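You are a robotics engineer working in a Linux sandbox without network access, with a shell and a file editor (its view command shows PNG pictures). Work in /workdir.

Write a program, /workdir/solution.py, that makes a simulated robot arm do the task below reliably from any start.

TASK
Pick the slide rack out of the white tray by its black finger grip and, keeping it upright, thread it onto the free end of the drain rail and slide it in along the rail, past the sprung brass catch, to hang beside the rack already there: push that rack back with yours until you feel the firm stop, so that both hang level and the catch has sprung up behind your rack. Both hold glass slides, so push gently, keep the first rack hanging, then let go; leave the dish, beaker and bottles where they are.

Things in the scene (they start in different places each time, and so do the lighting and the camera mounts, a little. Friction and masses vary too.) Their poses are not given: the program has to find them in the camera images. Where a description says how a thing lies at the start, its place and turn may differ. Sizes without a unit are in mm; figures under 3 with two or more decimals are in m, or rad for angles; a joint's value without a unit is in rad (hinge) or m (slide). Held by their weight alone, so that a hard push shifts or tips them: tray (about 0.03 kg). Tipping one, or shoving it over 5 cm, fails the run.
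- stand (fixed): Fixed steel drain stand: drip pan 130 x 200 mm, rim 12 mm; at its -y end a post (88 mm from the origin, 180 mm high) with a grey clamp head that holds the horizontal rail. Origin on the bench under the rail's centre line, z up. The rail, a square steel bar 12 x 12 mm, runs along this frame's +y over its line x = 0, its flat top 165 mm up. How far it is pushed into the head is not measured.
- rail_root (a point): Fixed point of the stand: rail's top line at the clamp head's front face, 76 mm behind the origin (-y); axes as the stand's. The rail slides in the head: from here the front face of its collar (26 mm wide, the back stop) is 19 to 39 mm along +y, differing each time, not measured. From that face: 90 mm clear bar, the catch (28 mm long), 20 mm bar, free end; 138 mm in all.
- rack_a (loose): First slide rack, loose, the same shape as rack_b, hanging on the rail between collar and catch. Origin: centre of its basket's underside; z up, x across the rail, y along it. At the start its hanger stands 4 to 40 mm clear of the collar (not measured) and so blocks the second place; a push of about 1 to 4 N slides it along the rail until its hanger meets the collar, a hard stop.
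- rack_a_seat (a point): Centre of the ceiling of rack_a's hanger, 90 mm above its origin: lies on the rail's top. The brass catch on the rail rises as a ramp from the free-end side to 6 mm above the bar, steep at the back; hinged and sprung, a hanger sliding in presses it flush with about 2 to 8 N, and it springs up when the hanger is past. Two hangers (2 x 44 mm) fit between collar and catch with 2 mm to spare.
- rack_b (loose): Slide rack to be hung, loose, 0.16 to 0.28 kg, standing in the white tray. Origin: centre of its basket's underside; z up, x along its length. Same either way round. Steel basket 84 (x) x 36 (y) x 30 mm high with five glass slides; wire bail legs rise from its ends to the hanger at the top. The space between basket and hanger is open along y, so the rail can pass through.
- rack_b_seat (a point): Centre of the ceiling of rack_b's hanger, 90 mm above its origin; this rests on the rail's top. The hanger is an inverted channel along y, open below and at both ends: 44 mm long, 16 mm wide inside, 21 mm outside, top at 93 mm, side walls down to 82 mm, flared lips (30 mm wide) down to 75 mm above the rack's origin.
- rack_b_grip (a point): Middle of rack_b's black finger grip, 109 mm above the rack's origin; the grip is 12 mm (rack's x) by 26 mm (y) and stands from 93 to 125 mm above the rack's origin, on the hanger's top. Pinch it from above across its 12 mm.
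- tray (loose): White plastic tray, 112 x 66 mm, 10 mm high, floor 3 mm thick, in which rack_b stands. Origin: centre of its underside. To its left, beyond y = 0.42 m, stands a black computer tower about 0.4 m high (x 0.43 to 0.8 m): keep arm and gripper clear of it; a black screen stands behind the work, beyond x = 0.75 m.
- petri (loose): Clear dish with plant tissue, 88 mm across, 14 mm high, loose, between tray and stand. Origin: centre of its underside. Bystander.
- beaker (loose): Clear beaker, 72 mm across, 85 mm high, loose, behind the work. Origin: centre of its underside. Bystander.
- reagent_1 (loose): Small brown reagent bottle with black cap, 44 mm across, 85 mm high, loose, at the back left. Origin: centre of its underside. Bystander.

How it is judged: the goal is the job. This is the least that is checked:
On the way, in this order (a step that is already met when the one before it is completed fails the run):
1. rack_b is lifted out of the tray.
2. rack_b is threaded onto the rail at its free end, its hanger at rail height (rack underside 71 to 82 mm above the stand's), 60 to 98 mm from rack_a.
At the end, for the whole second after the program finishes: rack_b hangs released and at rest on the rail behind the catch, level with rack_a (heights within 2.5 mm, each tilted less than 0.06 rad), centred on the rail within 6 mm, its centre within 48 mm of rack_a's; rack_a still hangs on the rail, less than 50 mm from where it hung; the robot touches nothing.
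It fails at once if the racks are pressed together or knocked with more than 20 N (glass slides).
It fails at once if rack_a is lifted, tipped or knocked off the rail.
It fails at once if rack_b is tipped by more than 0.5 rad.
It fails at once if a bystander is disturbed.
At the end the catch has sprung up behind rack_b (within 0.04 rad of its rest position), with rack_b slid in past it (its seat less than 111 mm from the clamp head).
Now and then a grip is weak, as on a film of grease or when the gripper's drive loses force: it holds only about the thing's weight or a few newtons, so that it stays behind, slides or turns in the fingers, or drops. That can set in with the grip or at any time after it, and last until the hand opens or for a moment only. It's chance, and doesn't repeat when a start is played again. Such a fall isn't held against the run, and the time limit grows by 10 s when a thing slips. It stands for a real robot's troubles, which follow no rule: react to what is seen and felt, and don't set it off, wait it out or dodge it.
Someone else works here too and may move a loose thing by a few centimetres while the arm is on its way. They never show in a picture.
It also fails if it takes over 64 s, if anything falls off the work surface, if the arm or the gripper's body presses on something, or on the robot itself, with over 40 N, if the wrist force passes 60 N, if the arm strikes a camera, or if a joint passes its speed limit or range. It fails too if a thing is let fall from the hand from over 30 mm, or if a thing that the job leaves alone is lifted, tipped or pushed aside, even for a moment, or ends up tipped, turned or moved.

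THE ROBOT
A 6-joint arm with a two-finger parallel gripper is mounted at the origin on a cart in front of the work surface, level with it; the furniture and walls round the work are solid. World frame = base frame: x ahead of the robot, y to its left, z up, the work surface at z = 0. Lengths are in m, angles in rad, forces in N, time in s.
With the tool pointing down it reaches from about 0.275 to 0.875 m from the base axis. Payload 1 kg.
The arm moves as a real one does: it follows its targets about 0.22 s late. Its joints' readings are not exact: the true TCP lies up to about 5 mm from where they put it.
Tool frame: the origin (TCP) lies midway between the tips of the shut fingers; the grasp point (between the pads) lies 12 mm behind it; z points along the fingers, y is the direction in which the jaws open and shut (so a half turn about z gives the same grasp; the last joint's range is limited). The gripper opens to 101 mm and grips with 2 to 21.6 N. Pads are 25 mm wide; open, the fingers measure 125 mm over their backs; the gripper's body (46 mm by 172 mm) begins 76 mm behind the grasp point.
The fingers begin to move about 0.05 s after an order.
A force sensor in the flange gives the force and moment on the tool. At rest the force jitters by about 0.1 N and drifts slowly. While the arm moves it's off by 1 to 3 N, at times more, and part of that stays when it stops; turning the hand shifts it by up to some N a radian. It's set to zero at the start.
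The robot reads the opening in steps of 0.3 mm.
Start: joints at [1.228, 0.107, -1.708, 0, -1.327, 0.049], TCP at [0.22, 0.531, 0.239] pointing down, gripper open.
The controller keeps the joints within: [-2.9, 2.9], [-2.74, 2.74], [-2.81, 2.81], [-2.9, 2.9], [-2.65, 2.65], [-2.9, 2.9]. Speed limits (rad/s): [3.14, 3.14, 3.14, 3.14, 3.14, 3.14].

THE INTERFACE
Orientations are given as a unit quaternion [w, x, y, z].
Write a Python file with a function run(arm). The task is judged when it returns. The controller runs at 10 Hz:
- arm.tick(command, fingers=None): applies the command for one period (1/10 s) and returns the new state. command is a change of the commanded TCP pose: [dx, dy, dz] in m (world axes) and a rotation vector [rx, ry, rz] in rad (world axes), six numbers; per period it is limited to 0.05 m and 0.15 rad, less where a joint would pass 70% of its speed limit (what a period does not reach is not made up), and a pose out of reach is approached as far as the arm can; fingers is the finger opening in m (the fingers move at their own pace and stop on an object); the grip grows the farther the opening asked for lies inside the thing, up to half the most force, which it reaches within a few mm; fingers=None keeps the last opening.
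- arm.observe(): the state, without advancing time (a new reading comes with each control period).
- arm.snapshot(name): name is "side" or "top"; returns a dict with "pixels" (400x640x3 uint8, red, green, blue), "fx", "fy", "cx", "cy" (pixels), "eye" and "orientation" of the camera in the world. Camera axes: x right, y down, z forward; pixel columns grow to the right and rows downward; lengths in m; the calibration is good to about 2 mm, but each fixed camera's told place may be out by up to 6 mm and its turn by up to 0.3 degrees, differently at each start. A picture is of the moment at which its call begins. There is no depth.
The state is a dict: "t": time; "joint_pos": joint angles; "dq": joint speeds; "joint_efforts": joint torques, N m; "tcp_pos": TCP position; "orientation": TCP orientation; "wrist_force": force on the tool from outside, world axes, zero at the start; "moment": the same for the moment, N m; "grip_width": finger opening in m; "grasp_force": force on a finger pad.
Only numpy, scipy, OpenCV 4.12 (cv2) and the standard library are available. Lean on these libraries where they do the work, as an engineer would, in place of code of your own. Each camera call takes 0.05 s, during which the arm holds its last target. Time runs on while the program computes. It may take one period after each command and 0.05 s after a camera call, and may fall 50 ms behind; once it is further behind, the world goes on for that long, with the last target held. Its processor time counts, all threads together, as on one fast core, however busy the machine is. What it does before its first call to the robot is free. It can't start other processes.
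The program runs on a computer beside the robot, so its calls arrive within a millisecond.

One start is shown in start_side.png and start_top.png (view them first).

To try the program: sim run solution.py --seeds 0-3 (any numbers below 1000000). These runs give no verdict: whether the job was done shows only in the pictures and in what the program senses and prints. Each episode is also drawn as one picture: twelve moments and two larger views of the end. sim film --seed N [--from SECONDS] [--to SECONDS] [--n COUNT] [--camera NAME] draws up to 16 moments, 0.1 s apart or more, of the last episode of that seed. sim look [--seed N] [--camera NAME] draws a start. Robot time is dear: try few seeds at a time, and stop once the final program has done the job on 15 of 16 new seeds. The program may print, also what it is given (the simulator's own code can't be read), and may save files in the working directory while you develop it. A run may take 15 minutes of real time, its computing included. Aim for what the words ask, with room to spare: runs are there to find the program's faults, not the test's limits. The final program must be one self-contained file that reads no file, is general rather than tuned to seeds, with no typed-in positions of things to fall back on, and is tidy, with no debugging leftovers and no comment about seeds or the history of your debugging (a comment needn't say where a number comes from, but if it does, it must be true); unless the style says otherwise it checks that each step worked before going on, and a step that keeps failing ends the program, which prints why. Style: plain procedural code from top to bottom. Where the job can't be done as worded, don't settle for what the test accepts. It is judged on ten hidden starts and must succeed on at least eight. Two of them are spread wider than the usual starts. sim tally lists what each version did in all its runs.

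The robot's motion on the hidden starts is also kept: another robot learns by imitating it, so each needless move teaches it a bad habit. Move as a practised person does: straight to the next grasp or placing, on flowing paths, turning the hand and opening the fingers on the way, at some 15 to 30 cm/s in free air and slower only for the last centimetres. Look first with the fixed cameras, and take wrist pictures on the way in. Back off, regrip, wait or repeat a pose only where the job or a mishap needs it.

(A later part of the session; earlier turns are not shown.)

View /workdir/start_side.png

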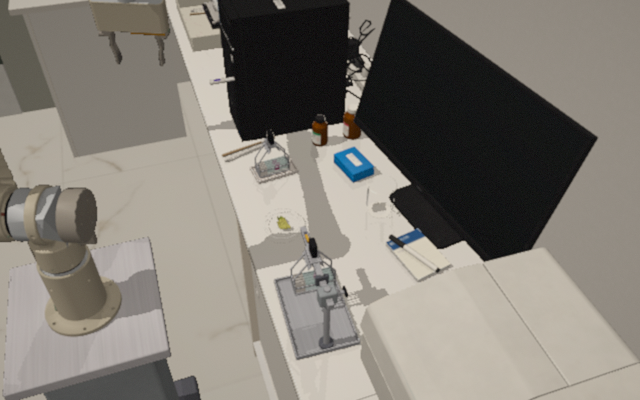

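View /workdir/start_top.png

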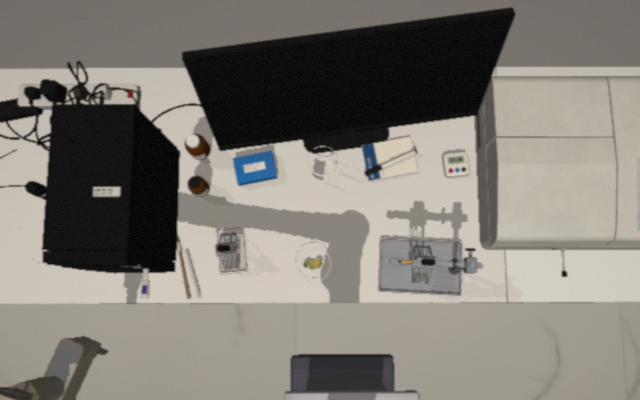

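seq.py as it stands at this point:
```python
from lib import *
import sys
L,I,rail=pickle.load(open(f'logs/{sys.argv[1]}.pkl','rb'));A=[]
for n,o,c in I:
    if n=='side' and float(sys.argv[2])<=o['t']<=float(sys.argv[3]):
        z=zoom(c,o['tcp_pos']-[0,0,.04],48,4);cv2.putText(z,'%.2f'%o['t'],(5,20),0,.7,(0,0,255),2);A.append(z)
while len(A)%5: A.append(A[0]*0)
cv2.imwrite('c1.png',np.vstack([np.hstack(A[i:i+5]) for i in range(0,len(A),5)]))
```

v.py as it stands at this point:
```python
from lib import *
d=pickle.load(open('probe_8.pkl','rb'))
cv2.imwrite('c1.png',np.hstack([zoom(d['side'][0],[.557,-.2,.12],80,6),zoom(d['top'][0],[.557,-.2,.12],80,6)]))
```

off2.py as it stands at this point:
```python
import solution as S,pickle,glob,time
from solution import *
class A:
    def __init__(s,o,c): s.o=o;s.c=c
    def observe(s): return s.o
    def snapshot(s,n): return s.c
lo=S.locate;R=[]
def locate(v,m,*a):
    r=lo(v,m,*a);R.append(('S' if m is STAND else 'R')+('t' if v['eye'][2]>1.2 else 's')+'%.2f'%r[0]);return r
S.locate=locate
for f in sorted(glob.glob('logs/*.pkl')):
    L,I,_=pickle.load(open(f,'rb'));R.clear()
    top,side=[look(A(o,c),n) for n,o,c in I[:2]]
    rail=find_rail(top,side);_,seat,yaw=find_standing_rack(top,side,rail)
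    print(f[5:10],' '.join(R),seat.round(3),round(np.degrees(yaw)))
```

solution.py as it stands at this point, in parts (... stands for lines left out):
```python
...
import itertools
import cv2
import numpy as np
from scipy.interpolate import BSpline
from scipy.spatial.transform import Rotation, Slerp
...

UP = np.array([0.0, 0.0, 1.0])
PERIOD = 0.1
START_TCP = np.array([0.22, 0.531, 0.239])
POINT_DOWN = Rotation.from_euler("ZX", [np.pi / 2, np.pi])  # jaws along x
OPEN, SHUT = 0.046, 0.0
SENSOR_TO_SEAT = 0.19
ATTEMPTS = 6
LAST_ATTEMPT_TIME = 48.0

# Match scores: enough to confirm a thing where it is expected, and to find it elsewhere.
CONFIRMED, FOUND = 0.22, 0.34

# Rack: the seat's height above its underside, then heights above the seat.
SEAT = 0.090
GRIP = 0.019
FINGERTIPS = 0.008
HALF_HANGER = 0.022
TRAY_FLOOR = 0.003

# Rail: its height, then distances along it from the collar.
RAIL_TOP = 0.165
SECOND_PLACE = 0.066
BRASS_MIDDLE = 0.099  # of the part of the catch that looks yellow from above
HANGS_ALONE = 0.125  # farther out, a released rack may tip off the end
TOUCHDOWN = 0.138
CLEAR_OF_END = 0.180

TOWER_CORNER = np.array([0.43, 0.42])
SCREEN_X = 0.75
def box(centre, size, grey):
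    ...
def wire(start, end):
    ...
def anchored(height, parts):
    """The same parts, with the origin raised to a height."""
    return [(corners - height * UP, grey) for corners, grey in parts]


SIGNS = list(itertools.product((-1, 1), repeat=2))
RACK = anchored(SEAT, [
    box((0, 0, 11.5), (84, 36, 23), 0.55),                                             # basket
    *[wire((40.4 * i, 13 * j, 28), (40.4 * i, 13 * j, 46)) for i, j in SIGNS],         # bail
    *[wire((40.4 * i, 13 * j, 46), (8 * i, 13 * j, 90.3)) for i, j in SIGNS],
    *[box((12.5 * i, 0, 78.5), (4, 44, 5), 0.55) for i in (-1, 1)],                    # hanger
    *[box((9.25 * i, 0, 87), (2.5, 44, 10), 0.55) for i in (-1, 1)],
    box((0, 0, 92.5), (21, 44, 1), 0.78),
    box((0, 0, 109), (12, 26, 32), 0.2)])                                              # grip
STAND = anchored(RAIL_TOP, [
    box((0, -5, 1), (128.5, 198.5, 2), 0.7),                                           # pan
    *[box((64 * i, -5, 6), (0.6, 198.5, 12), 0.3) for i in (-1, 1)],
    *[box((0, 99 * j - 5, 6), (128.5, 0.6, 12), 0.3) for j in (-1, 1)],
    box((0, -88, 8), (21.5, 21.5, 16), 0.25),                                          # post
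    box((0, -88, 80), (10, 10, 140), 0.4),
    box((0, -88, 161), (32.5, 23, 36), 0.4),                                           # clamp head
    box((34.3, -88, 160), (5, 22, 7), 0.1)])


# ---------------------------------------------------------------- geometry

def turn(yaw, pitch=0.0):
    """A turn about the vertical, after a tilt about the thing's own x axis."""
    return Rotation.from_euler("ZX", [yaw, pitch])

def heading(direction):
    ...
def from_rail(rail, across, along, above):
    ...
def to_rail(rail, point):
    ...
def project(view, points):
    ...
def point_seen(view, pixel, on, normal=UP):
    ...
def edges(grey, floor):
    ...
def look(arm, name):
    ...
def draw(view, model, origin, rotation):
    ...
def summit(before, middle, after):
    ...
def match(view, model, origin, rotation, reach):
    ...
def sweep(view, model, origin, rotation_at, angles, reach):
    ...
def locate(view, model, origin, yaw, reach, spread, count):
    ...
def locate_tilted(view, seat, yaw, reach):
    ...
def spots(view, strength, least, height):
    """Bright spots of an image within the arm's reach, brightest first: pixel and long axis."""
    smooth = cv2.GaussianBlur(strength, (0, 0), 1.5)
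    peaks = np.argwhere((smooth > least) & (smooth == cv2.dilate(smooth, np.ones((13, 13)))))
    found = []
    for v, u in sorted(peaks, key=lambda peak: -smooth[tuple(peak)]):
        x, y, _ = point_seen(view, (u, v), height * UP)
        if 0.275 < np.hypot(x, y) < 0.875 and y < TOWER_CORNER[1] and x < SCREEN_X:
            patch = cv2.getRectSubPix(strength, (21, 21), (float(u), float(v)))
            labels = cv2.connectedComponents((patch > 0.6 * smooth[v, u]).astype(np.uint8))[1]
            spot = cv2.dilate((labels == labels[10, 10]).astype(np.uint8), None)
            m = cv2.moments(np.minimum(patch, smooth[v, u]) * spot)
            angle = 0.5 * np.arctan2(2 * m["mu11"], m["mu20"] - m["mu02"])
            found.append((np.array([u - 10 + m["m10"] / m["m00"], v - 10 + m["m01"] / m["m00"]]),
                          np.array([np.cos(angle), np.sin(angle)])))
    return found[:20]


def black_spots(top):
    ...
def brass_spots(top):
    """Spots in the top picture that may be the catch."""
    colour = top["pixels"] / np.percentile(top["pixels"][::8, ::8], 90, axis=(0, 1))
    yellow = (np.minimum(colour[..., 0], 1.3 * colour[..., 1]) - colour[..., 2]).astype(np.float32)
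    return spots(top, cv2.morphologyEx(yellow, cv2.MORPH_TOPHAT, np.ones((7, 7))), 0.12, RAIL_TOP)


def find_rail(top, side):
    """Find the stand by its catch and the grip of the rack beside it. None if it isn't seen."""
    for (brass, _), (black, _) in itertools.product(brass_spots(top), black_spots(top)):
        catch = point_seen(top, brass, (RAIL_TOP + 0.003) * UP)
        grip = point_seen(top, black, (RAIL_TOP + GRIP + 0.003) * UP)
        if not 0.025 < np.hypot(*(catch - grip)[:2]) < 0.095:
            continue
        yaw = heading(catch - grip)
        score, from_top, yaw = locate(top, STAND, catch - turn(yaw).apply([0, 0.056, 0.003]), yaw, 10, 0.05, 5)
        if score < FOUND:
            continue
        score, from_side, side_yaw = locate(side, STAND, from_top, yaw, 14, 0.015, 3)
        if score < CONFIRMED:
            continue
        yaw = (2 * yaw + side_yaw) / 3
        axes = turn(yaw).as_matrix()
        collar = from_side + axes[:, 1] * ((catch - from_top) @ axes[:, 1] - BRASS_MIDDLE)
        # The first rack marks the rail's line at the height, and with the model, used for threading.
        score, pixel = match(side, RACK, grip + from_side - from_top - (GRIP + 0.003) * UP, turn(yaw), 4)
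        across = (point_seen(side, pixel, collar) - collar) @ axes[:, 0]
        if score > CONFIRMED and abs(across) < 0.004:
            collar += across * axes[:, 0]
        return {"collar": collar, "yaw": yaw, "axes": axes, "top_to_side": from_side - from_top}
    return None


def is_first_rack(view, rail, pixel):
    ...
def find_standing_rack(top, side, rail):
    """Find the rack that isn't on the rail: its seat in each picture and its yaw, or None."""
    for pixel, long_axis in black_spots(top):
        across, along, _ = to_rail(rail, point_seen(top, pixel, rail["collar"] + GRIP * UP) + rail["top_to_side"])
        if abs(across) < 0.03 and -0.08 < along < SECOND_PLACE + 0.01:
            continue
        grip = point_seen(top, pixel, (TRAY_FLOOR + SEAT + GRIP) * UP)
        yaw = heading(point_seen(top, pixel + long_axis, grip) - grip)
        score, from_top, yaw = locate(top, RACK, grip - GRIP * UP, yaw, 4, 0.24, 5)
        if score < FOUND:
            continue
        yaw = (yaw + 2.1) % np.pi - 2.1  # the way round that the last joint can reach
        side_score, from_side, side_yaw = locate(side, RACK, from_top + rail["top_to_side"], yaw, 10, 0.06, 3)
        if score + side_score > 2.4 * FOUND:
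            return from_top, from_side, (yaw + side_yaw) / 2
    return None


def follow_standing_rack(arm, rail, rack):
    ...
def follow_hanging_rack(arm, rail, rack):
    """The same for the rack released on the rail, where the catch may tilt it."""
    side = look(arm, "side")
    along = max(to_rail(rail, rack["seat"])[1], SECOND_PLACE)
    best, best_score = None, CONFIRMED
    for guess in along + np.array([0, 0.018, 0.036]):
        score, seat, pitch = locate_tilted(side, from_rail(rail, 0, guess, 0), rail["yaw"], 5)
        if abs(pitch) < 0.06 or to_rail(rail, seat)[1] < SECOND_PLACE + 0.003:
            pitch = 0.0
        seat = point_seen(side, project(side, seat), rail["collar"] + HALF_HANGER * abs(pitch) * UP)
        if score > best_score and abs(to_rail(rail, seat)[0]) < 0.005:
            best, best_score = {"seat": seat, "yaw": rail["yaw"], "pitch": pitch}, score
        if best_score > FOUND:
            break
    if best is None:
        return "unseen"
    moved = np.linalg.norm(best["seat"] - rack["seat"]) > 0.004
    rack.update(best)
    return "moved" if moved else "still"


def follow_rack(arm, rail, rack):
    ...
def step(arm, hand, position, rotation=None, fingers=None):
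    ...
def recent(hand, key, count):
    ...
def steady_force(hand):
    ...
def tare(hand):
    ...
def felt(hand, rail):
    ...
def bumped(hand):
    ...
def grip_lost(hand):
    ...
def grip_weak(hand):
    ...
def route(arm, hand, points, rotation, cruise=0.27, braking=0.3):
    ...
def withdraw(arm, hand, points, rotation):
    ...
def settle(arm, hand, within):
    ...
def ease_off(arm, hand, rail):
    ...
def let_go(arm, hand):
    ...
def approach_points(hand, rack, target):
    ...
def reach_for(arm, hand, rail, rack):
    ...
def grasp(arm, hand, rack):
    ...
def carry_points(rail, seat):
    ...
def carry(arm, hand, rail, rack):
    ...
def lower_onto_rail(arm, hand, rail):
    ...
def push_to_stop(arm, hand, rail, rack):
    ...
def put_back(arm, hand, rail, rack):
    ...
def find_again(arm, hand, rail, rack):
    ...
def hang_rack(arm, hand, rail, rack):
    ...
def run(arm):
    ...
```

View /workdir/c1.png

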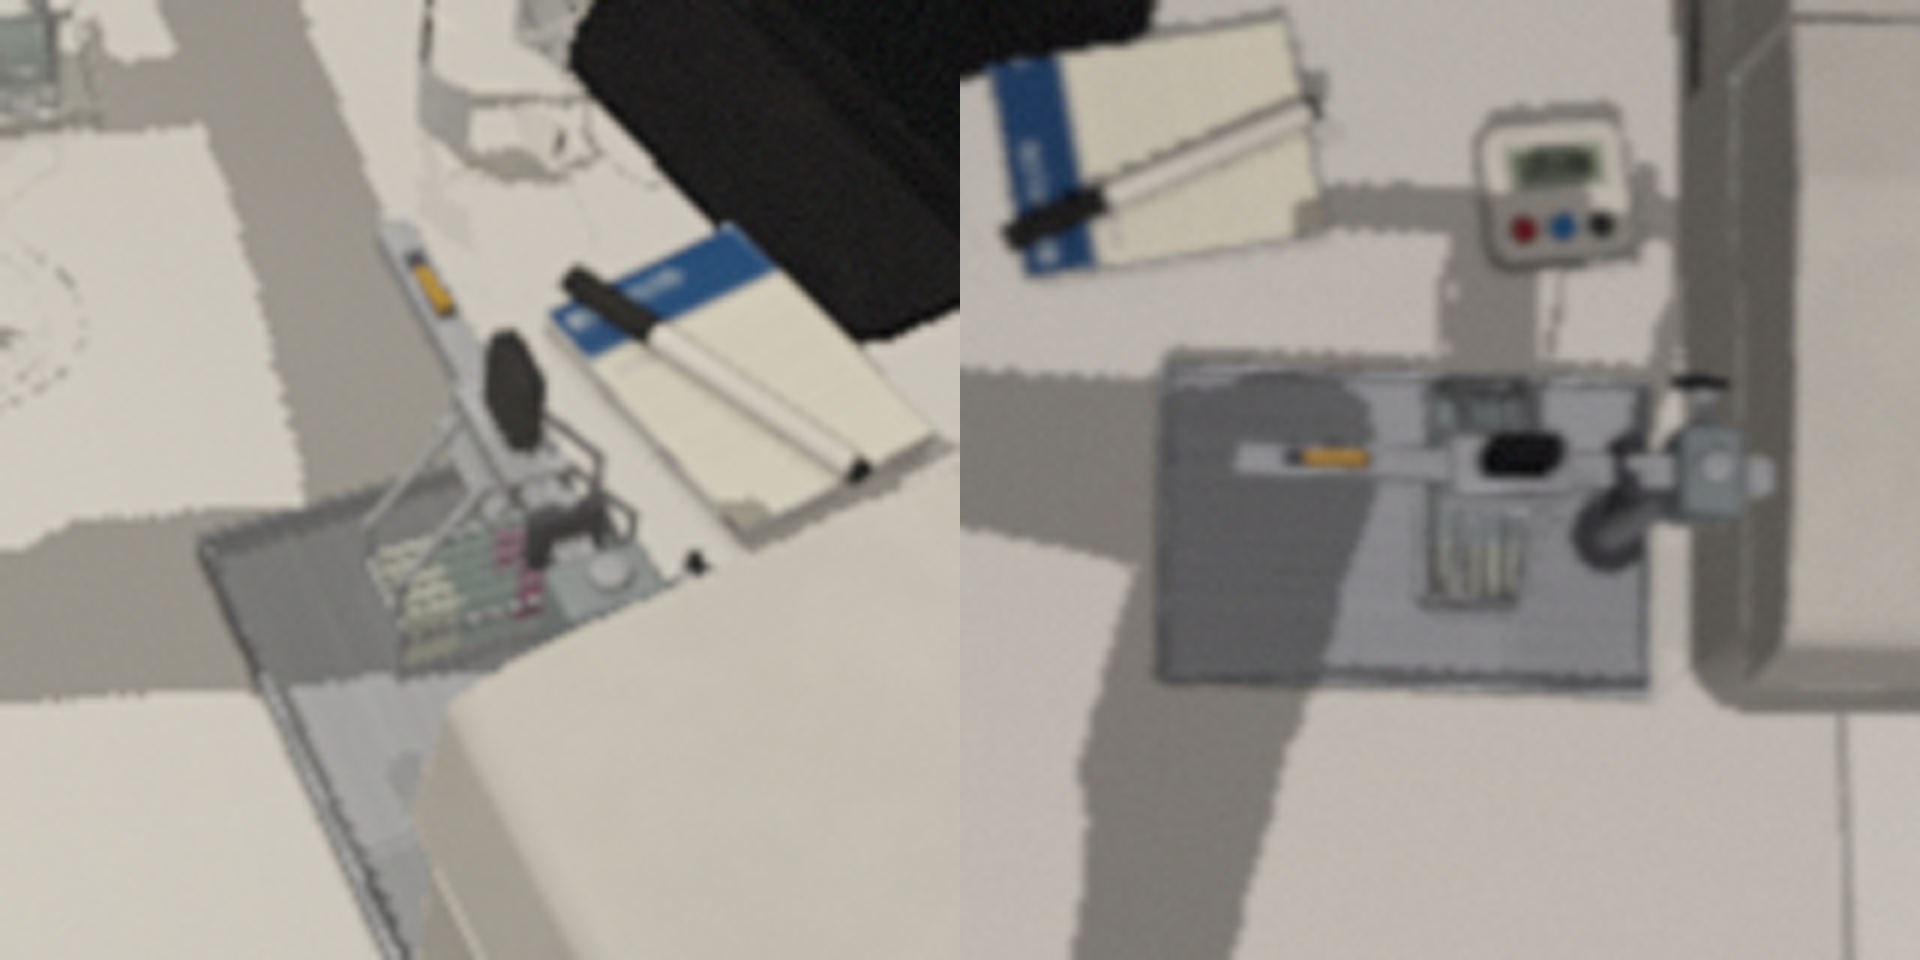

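```bash
cd /workdir; cp solution.py sol_prev.py; python3 - <<'E'
s=open('solution.py').read()
def rep(a,b):
    global s
    assert s.count(a)==1,a
    s=s.replace(a,b)
def between(a,b,new):
    global s
    i=s.index(a);j=s.index(b,i);s=s[:i]+new+s[j:]
rep('''    box((34.3, -88, 160), (5, 22, 7), 0.1)])
''','''    box((34.3, -88, 160), (5, 22, 7), 0.1)])


def loaded_rail(along):
    """The rail and its collar, from which the first rack hangs at a distance along it."""
    rack = [(corners + [0, along, 0], grey) for corners, grey in RACK]
    bar, collar = box((0, 69, -6), (12, 138, 12), 0.7), box((0, -3, -6), (26, 6, 26), 0.3)
    return [*rack[:-2], bar, *rack[-2:], collar]
''')
between('        score, from_top, yaw = locate(top, STAND','    return None\n\n\ndef is_first','''        score, stand, yaw = locate(top, STAND, catch - turn(yaw).apply([0, 0.056, 0.003]), yaw, 10, 0.05, 5)
        if score < FOUND:
            continue
        _, stand, yaw = locate(top, STAND, stand, yaw, 3, 0.012, 3)
        axes = turn(yaw).as_matrix()
        from_top = stand + axes[:, 1] * ((catch - stand) @ axes[:, 1] - BRASS_MIDDLE)
        # From the side the pan may be hidden, so that camera goes by the rail and the first rack.
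        score, pixel = match(side, loaded_rail((grip - from_top) @ axes[:, 1]), from_top, turn(yaw), 14)
        if score > CONFIRMED:
            collar = point_seen(side, pixel, from_top)
            return {"collar": collar, "yaw": yaw, "axes": axes, "top_to_side": collar - from_top}
''')
open('solution.py','w').write(s)
E
cat > off3.py <<'E'
import solution as S,sol_prev as P,pickle,glob
from solution import *
np.set_printoptions(precision=1,suppress=True,linewidth=200)
class A:
    def __init__(s,o,c): s.o=o;s.c=c
    def observe(s): return s.o
    def snapshot(s,n): return s.c
m=S.match;R=[]
def match(v,mo,o,r,reach):
    x=m(v,mo,o,r,reach)
    if reach==14: R.append(x[0])
    return x
S.match=match
d=pickle.load(open('probe_8.pkl','rb'));print(find_rail(*[look(A(d['s'],d[n][0]),n) for n in('top','side')]),R)
for f in sorted(glob.glob('logs/*.pkl')):
    L,I,_=pickle.load(open(f,'rb'));R.clear()
    top,side=[look(A(o,c),n) for n,o,c in I[:2]]
    a=find_rail(top,side);b=P.find_rail(top,side)
    fin=locate_tilted(look(A(*I[-3][1:]),''),from_rail(a,0,.066,0),a['yaw'],5)
    print(f[5:10],'%.2f'%R[-1],to_rail(b,a['collar'])[:2]*1e3,'%.2f'%np.degrees(a['yaw']-b['yaw']),'final new',to_rail(a,fin[1])[:2]*1e3,'old',to_rail(b,fin[1])[:2]*1e3,'%.2f'%fin[0])
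E
python3 off3.py
```

```text
{'collar': array([ 0.6, -0.3,  0.2]), 'yaw': np.float64(-0.013635983065446208), 'axes': array([[ 1.,  0.,  0.],
       [-0.,  1., -0.],
       [-0.,  0.,  1.]]), 'top_to_side': array([ 0., -0.,  0.])} [np.float32(0.38218555)]
13757 0.41 [-0.1  0.2] 0.04 final new [-1.8 65.1] old [-2.  65.3] 0.32
25195 0.56 [0.1 0.3] -0.06 final new [-1.6 64.3] old [-1.5 64.6] 0.48
35209 0.53 [-0.5  0.2] -0.12 final new [-1.3 63.8] old [-1.7 64. ] 0.40
40881 0.58 [0.2 1.9] 0.02 final new [-1.7 62.8] old [-1.5 64.7] 0.40
41159 0.59 [-0.6  1.5] -0.29 final new [-1.3 63.6] old [-1.6 65. ] 0.46
44788 0.56 [0.3 1.1] 0.12 final new [-1.5 63.5] old [-1.3 64.6] 0.38
47377 0.57 [0.1 0.9] 0.02 final new [-1.9 63.1] old [-1.9 64. ] 0.42
56210 0.42 [-0.2 -1.3] -0.04 final new [-2.  66.1] old [-2.1 64.8] 0.33
59089 0.46 [-0.1  1.4] -0.03 final new [-1.3 63.6] old [-1.4 65. ] 0.38
63239 0.55 [-0.3  2.5] -0.26 final new [-2.4 61.7] old [-2.5 64.1] 0.38
71214 0.39 [-0.2  3.1] -0.07 final new [-0.9 63.2] old [-1.  66.3] 0.34
72334 0.47 [0.1 1. ] 0.07 final new [-2.4 65.7] old [-2.4 66.7] 0.41
84160 0.50 [0.4 2. ] 0.04 final new [-2.2 62.7] old [-1.8 64.7] 0.42
85223 0.51 [-0.5  2.3] -0.33 final new [-1.1 63.1] old [-1.2 65.4] 0.34
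86823 0.56 [0.1 1.5] 0.33 final new [ 0.2 51.2] old [ 0.  52.7] 0.50
87277 0.48 [-0.3  1.2] -0.07 final new [-1.4 64.9] old [-1.6 66. ] 0.44
94928 0.53 [-0.7  1. ] -0.22 final new [-0.8 66.3] old [-1.3 67.3] 0.38
```

```bash
cd /workdir; python3 - <<'E'
s=open('solution.py').read()
def rep(a,b):
    global s
    assert s.count(a)==1,a
    s=s.replace(a,b)
rep("BRASS_MIDDLE = 0.099 ","BRASS_MIDDLE = 0.100 ")
rep("found[:20]","found[:30]")
rep("np.ones((7, 7))), 0.12,","np.ones((7, 7))), 0.07,")
rep('''        if score > best_score and abs(to_rail(rail, seat)[0]) < 0.005:
''','''        across, out, _ = to_rail(rail, seat)
        if score > best_score and abs(across) < 0.006 and out > SECOND_PLACE - 0.008:
''')
open('solution.py','w').write(s)
E
python3 off2.py | awk '{print $1,NF,$(NF-3),$(NF-2),$NF}' | tr '\n' ';'; cat solution.py logwrap.py > dev.py; sim run dev.py --seeds 106 | grep -v -E "drawn|printed"
```

```text
13757 14 [0.488 0.138 9;25195 10 [0.57 0.136 -13;35209 12 [0.541 0.283 1;40881 13 [0.426 0.087 0;41159 11 [0.498 0.32 11;44788 17 [0.456 0.278 3;47377 10 [0.495 0.264 10;56210 17 [0.493 0.239 10;59089 12 [0.541 0.275 -8;63239 14 [0.524 0.258 14;71214 13 [0.542 0.244 7;72334 14 [0.469 0.22 10;84160 13 [0.528 0.224 0;85223 12 [0.448 0.145 -10;86823 12 [0.464 0.272 10;87277 13 [0.552 0.324 13;94928 14 [0.441 0.13 -7;seed 106: ran (12.65 s)
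  peaks (forces smoothed over 0.04 s; joint_speed as a share of its limit): {'wrist_N': 8.21, 'joint_speed': 0.23}
      2.9 reach_for         seat [-76.3 407.4 -72. ] p0.00 hold [0. 0. 0.] F [1.6 2.  1.6] sc 0.58-0.60 
      3.4 grasp             seat [-76.3 407.4 -72. ] p0.00 hold [-0.1 -1.7 -8. ] F [0.8 0.5 1.4] sc 0.56-0.56 
      6.1 carry             seat [-76.3 407.4 -72. ] p0.00 hold [-1.9  0.3 -8. ] F [1.9 1.5 3.6] sc 0.50-0.63 
      6.8 lower_onto_rail   seat [-76.3 407.4 -72. ] p0.00 hold [-1.9  0.3 -7.7] F [1.8 0.7 3.6] sc 0.00-0.00 
      9.8 push_to_stop      seat [-0.5 67.3  0. ] p0.00 hold [-2.   1.6 -7.7] F [2.1 7.3 5.2] sc 0.33-0.51 
     10.4 follow_hanging_rack seat [-2.1 66.3 -0. ] p0.00 hold [-2.   1.6 -7.7] F [0.  0.  1.7] sc 0.24-0.35 still
    Done: the stop was felt, and the rack hangs behind the catch.
    LOG 76923 t=11.3 yaw -1 [ 556.3 -254.8  165. ] t2s [ 0.5 -1.8  0. ]
1 run
```

```bash
cd /workdir; sim run solution.py --seeds 200-207 | grep -v printed
```

```text
seed 200: ran (12.73 s, 0.38 s of it while the program computed)
  peaks (forces smoothed over 0.04 s; joint_speed as a share of its limit): {'wrist_N': 8.54, 'joint_speed': 0.32}
    Done: the stop was felt, and the rack hangs behind the catch.
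seed 201: ran (12.51 s, 0.31 s of it while the program computed)
  peaks (forces smoothed over 0.04 s; joint_speed as a share of its limit): {'wrist_N': 8.29, 'joint_speed': 0.2}
    Done: the stop was felt, and the rack hangs behind the catch.
seed 202: ran (12.3 s, 0.35 s of it while the program computed)
  peaks (forces smoothed over 0.04 s; joint_speed as a share of its limit): {'wrist_N': 8.51, 'joint_speed': 0.25}
    Done: the stop was felt, and the rack hangs behind the catch.
seed 203: ran (12.69 s, 0.39 s of it while the program computed)
  peaks (forces smoothed over 0.04 s; joint_speed as a share of its limit): {'wrist_N': 7.48, 'joint_speed': 0.29}
    Done: the stop was felt, and the rack hangs behind the catch.
seed 204: ran (12.47 s, 0.17 s of it while the program computed)
  peaks (forces smoothed over 0.04 s; joint_speed as a share of its limit): {'wrist_N': 7.81, 'joint_speed': 0.22}
    Done: the stop was felt, and the rack hangs behind the catch.
seed 205: ran (12.84 s, 0.24 s of it while the program computed)
  peaks (forces smoothed over 0.04 s; joint_speed as a share of its limit): {'wrist_N': 8.75, 'joint_speed': 0.29}
    Done: the stop was felt, and the rack hangs behind the catch.
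seed 206: ran (12.92 s, 0.77 s of it while the program computed)
  peaks (forces smoothed over 0.04 s; joint_speed as a share of its limit): {'wrist_N': 8.18, 'joint_speed': 0.22}
    Done: the stop was felt, and the rack hangs behind the catch.
seed 207: ran (12.3 s)
  peaks (forces smoothed over 0.04 s; joint_speed as a share of its limit): {'wrist_N': 7.81, 'joint_speed': 0.28}
    Done: the stop was felt, and the rack hangs behind the catch.
seed 200 drawn, picture: /workdir/pics/film_59_200.png
seed 201 drawn, picture: /workdir/pics/film_59_201.png
seed 202 drawn, picture: /workdir/pics/film_59_202.png
seed 203 drawn, picture: /workdir/pics/film_59_203.png
seed 204 drawn, picture: /workdir/pics/film_59_204.png
seed 205 drawn, picture: /workdir/pics/film_59_205.png
seed 206 drawn, picture: /workdir/pics/film_59_206.png
seed 207 drawn, picture: /workdir/pics/film_59_207.png
8 run
```

```bash
cd /workdir; sim run solution.py --seeds 208-215 | grep -v -E "printed|drawn"; sim tally | tail -4; cat > v.py <<'E'
import cv2,glob,numpy as np
A=[]
for s in range(200,216):
    f=glob.glob(f'pics/film_*_{s}.png')
    im=cv2.imread(f[0]) if f else np.zeros((1125,1200,3),np.uint8)
    z=cv2.resize(im[790:1030,790:990],None,fx=2.3,fy=2.3,interpolation=cv2.INTER_CUBIC);cv2.putText(z,str(s),(5,25),0,.8,(0,0,255),2);A.append(z)
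cv2.imwrite('c1.png',np.vstack([np.hstack(A[i:i+4]) for i in (0,4)]))
cv2.imwrite('c2.png',np.vstack([np.hstack(A[i:i+4]) for i in (8,12)]))
E
python3 v.py
```

View /workdir/c1.png

View /workdir/c2.png

```text
seed 208: ran (13.27 s, 0.68 s of it while the program computed)
  peaks (forces smoothed over 0.04 s; joint_speed as a share of its limit): {'wrist_N': 7.99, 'joint_speed': 0.22}
    Done: the stop was felt, and the rack hangs behind the catch.
seed 209: ran (12.8 s, 0.75 s of it while the program computed)
  peaks (forces smoothed over 0.04 s; joint_speed as a share of its limit): {'wrist_N': 7.4, 'joint_speed': 0.23}
    Done: the stop was felt, and the rack hangs behind the catch.
seed 210: ran (12.82 s, 0.62 s of it while the program computed)
  peaks (forces smoothed over 0.04 s; joint_speed as a share of its limit): {'wrist_N': 8.96, 'joint_speed': 0.31}
    Done: the stop was felt, and the rack hangs behind the catch.
seed 211: ran (12.85 s, 0.7 s of it while the program computed)
  peaks (forces smoothed over 0.04 s; joint_speed as a share of its limit): {'wrist_N': 7.47, 'joint_speed': 0.29}
    Done: the stop was felt, and the rack hangs behind the catch.
seed 212: ran (33.83 s, 2.13 s of it while the program computed)
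  peaks (forces smoothed over 0.04 s; joint_speed as a share of its limit): {'wrist_N': 10.61, 'joint_speed': 0.28}
    Mishap: the rack is not seen on the rail.
    Mishap: the rack is no longer where it was.
    Mishap: the rack is no longer where it was.
    Mishap: the rack is no longer where it was.
    Mishap: the rack is no longer where it was.
    Mishap: the rack is no longer where it was.
    Stopped: every attempt failed.
seed 213: ran (12.78 s, 0.28 s of it while the program computed)
  peaks (forces smoothed over 0.04 s; joint_speed as a share of its limit): {'wrist_N': 7.78, 'joint_speed': 0.24}
    Done: the stop was felt, and the rack hangs behind the catch.
seed 214: ran (12.37 s, 0.12 s of it while the program computed)
  peaks (forces smoothed over 0.04 s; joint_speed as a share of its limit): {'wrist_N': 7.91, 'joint_speed': 0.27}
    Done: the stop was felt, and the rack hangs behind the catch.
seed 215: ran (12.62 s, 0.12 s of it while the program computed)
  peaks (forces smoothed over 0.04 s; joint_speed as a share of its limit): {'wrist_N': 9.51, 'joint_speed': 0.28}
    Done: the stop was felt, and the rack hangs behind the catch.
8 run
version 9, dev.py: 3 runs, on seeds 2,10,14; peak wrist force 22 N, highest fall 11 mm, largest shift of a thing to be left alone 25 mm
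version 10, solution.py: 8 runs, on seeds 100-107; peak wrist force 8 N, highest fall 0 mm, largest shift of a thing to be left alone 40 mm
version 11, dev.py: 1 runs, on seeds 106; peak wrist force 8 N, highest fall 0 mm, largest shift of a thing to be left alone 16 mm
version 12, solution.py as it stands: 16 runs, on seeds 200-215; peak wrist force 11 N, highest fall 6 mm, largest shift of a thing to be left alone 139 mm
```

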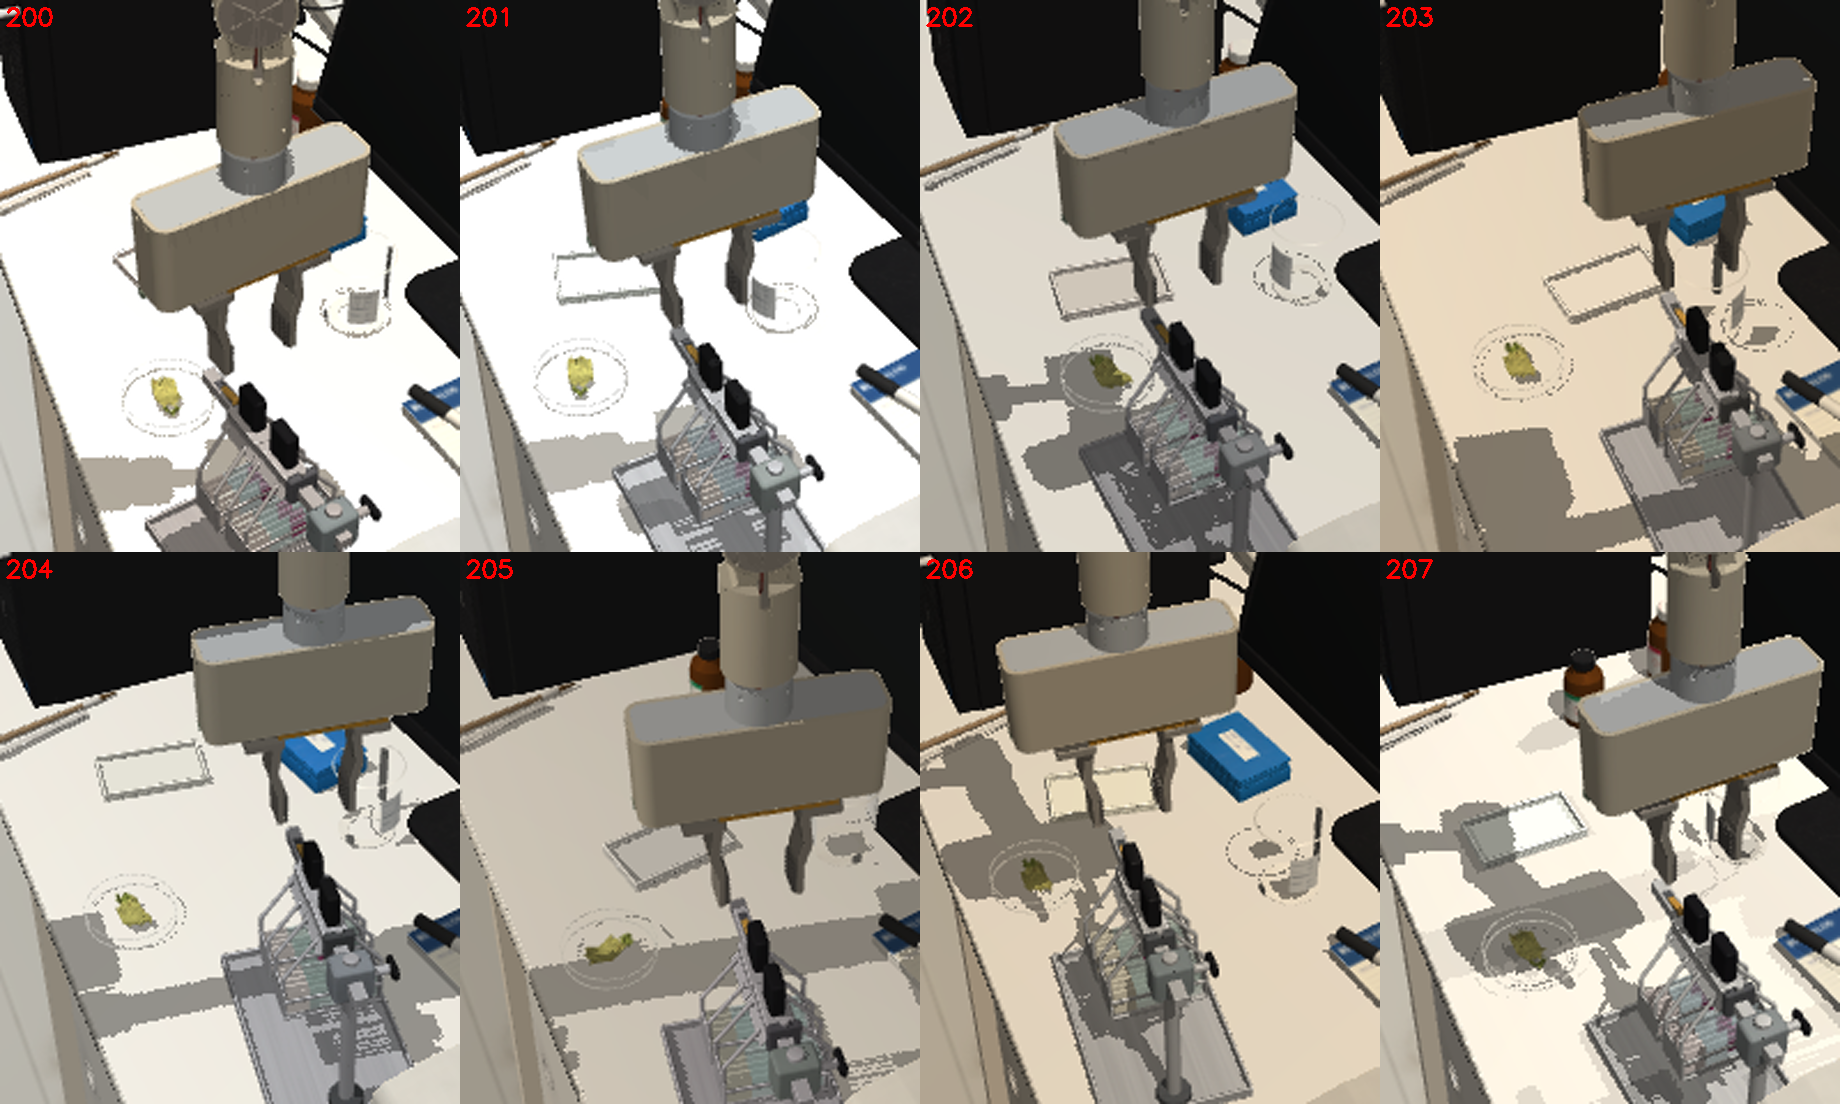

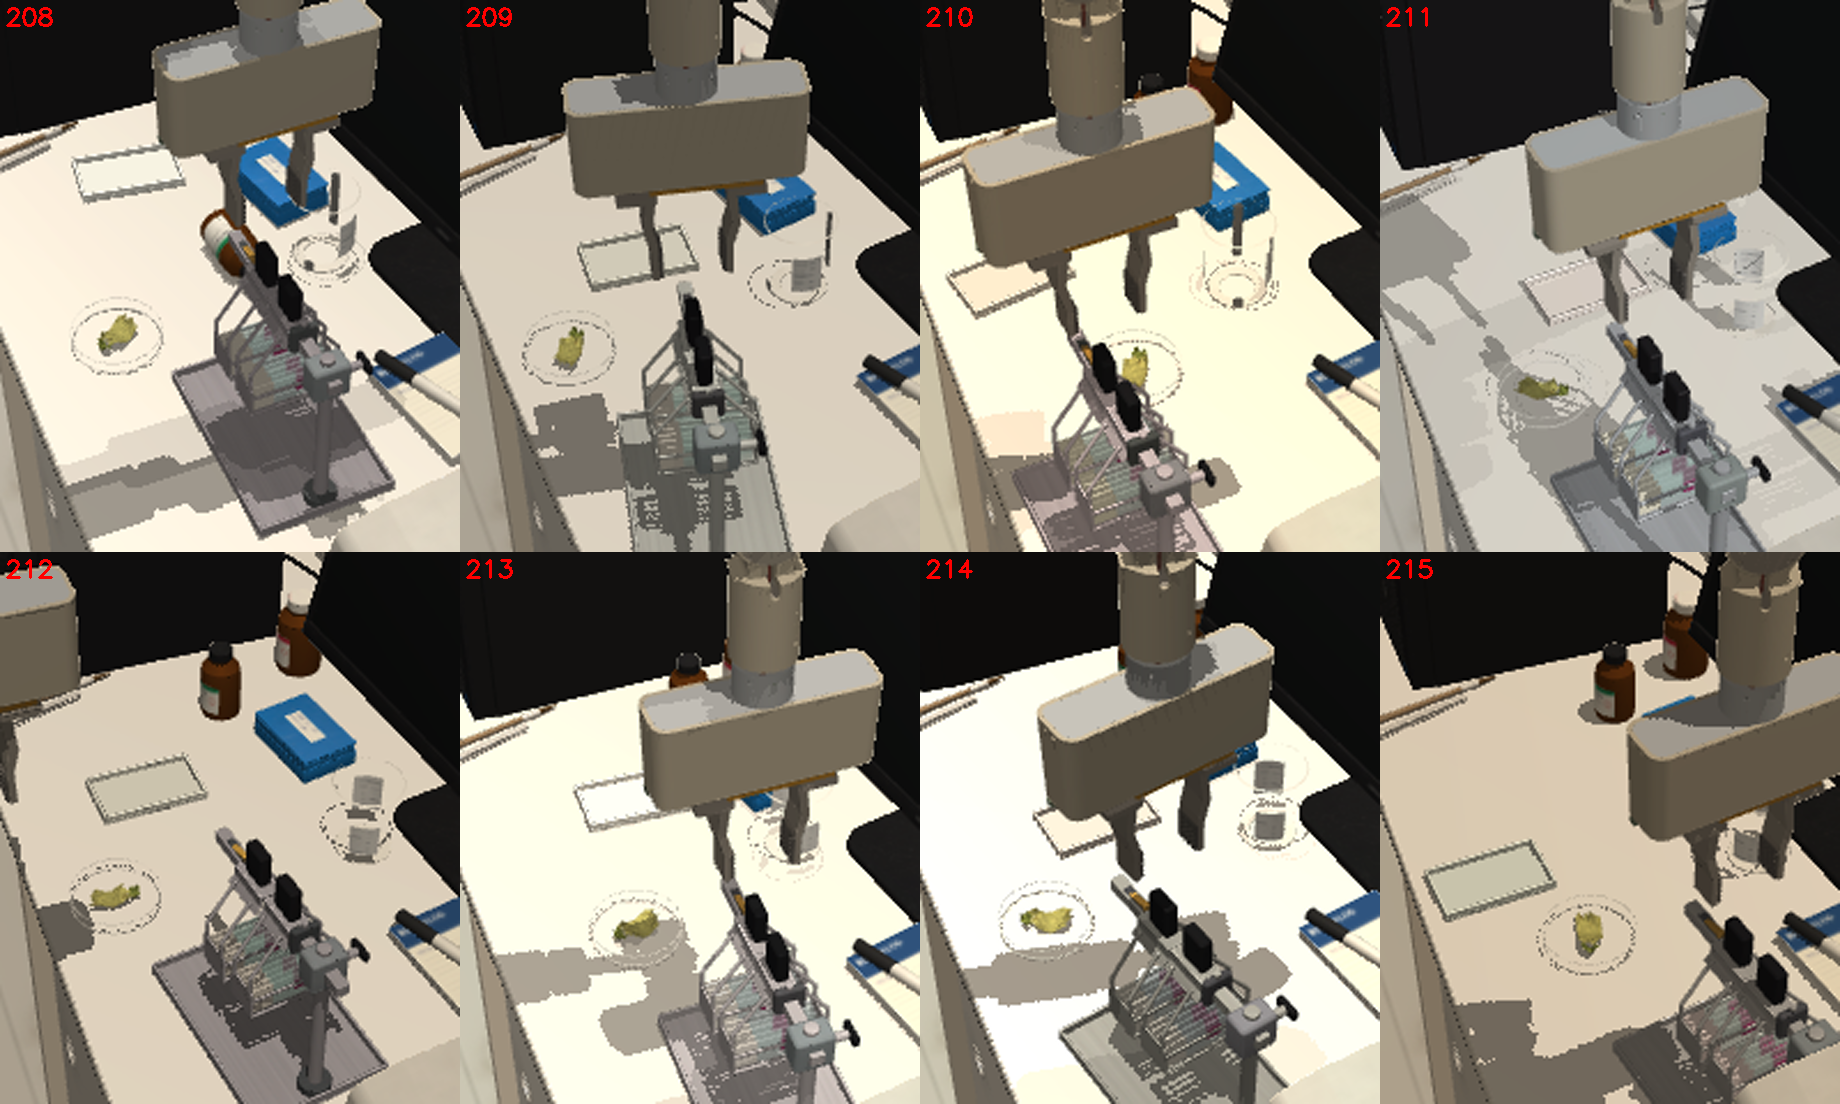

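```bash
cd /workdir; sim film --seed 208 --from 3.8 --to 5.3 --n 6 --camera top; cat solution.py logwrap.py | sed 's/^ATTEMPTS = 6/ATTEMPTS = 1/' > dev.py; sim run dev.py --seeds 212 | grep -v -E "drawn|printed"; ls -t pics | head -3
```

```text
picture: /workdir/pics/part_2_208.png
seed 212: ran (14.66 s, 0.76 s of it while the program computed)
  peaks (forces smoothed over 0.04 s; joint_speed as a share of its limit): {'wrist_N': 10.84, 'joint_speed': 0.28}
      3.2 reach_for         seat [ 34.2 377.  -72. ] p0.00 hold [0. 0. 0.] F [1.3 1.7 2.2] sc 0.22-0.71 
      3.7 grasp             seat [ 38.3 374.7 -72. ] p0.00 hold [ 2.2 -7.3 -8.1] F [0.8 1.2 0.8] sc 0.24-0.24 
      6.2 carry             seat [ 38.3 374.7 -72. ] p0.00 hold [ 0.6  3.8 -8.1] F [2.  2.5 3.6] sc 0.17-0.29 
      6.8 lower_onto_rail   seat [ 38.3 374.7 -72. ] p0.00 hold [ 0.6  3.8 -9.3] F [1.9 2.2 3.9] sc 0.00-0.00 
      9.8 push_to_stop      seat [-0.2 70.   0.8] p0.00 hold [ 0.6  3.8 -9.3] F [ 2.3 11.8  6. ] sc 0.14-0.18 
     10.3 follow_hanging_rack seat [-0.2 70.   0.8] p0.00 hold [ 0.6  3.8 -9.3] F [0.  0.  2.1] sc 0.09-0.19 unseen
    Mishap: the rack is not seen on the rail.
     10.4 follow_hanging_rack seat [-0.2 70.   0.8] p0.00 hold [ 0.6  3.8 -9.3] F [0.  0.  2.1] sc 0.07-0.19 unseen
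     12.5 follow_hanging_rack seat [-2.  66.3  0. ] p0.00 hold [ 0.6  3.8 -9.3] F [0.  0.  2.1] sc 0.21-0.38 moved
     12.5 find_again        seat [-2.  66.3  0. ] p0.00 hold [ 0.6  3.8 -9.3] F [1.5 1.1 2.7] sc 0.00-0.41 True
    Stopped: every attempt failed.
    LOG 56254 t=13.4 yaw 8 [ 521.6 -154.4  165. ] t2s [-1.8 -5.5  0. ]
1 run
film_68_212.png
part_2_208.png
film_67_215.png
```

View /workdir/pics/part_2_208.png

```bash
cd /workdir; python3 seq.py 56254 2.7 10.4
```

View /workdir/c1.png

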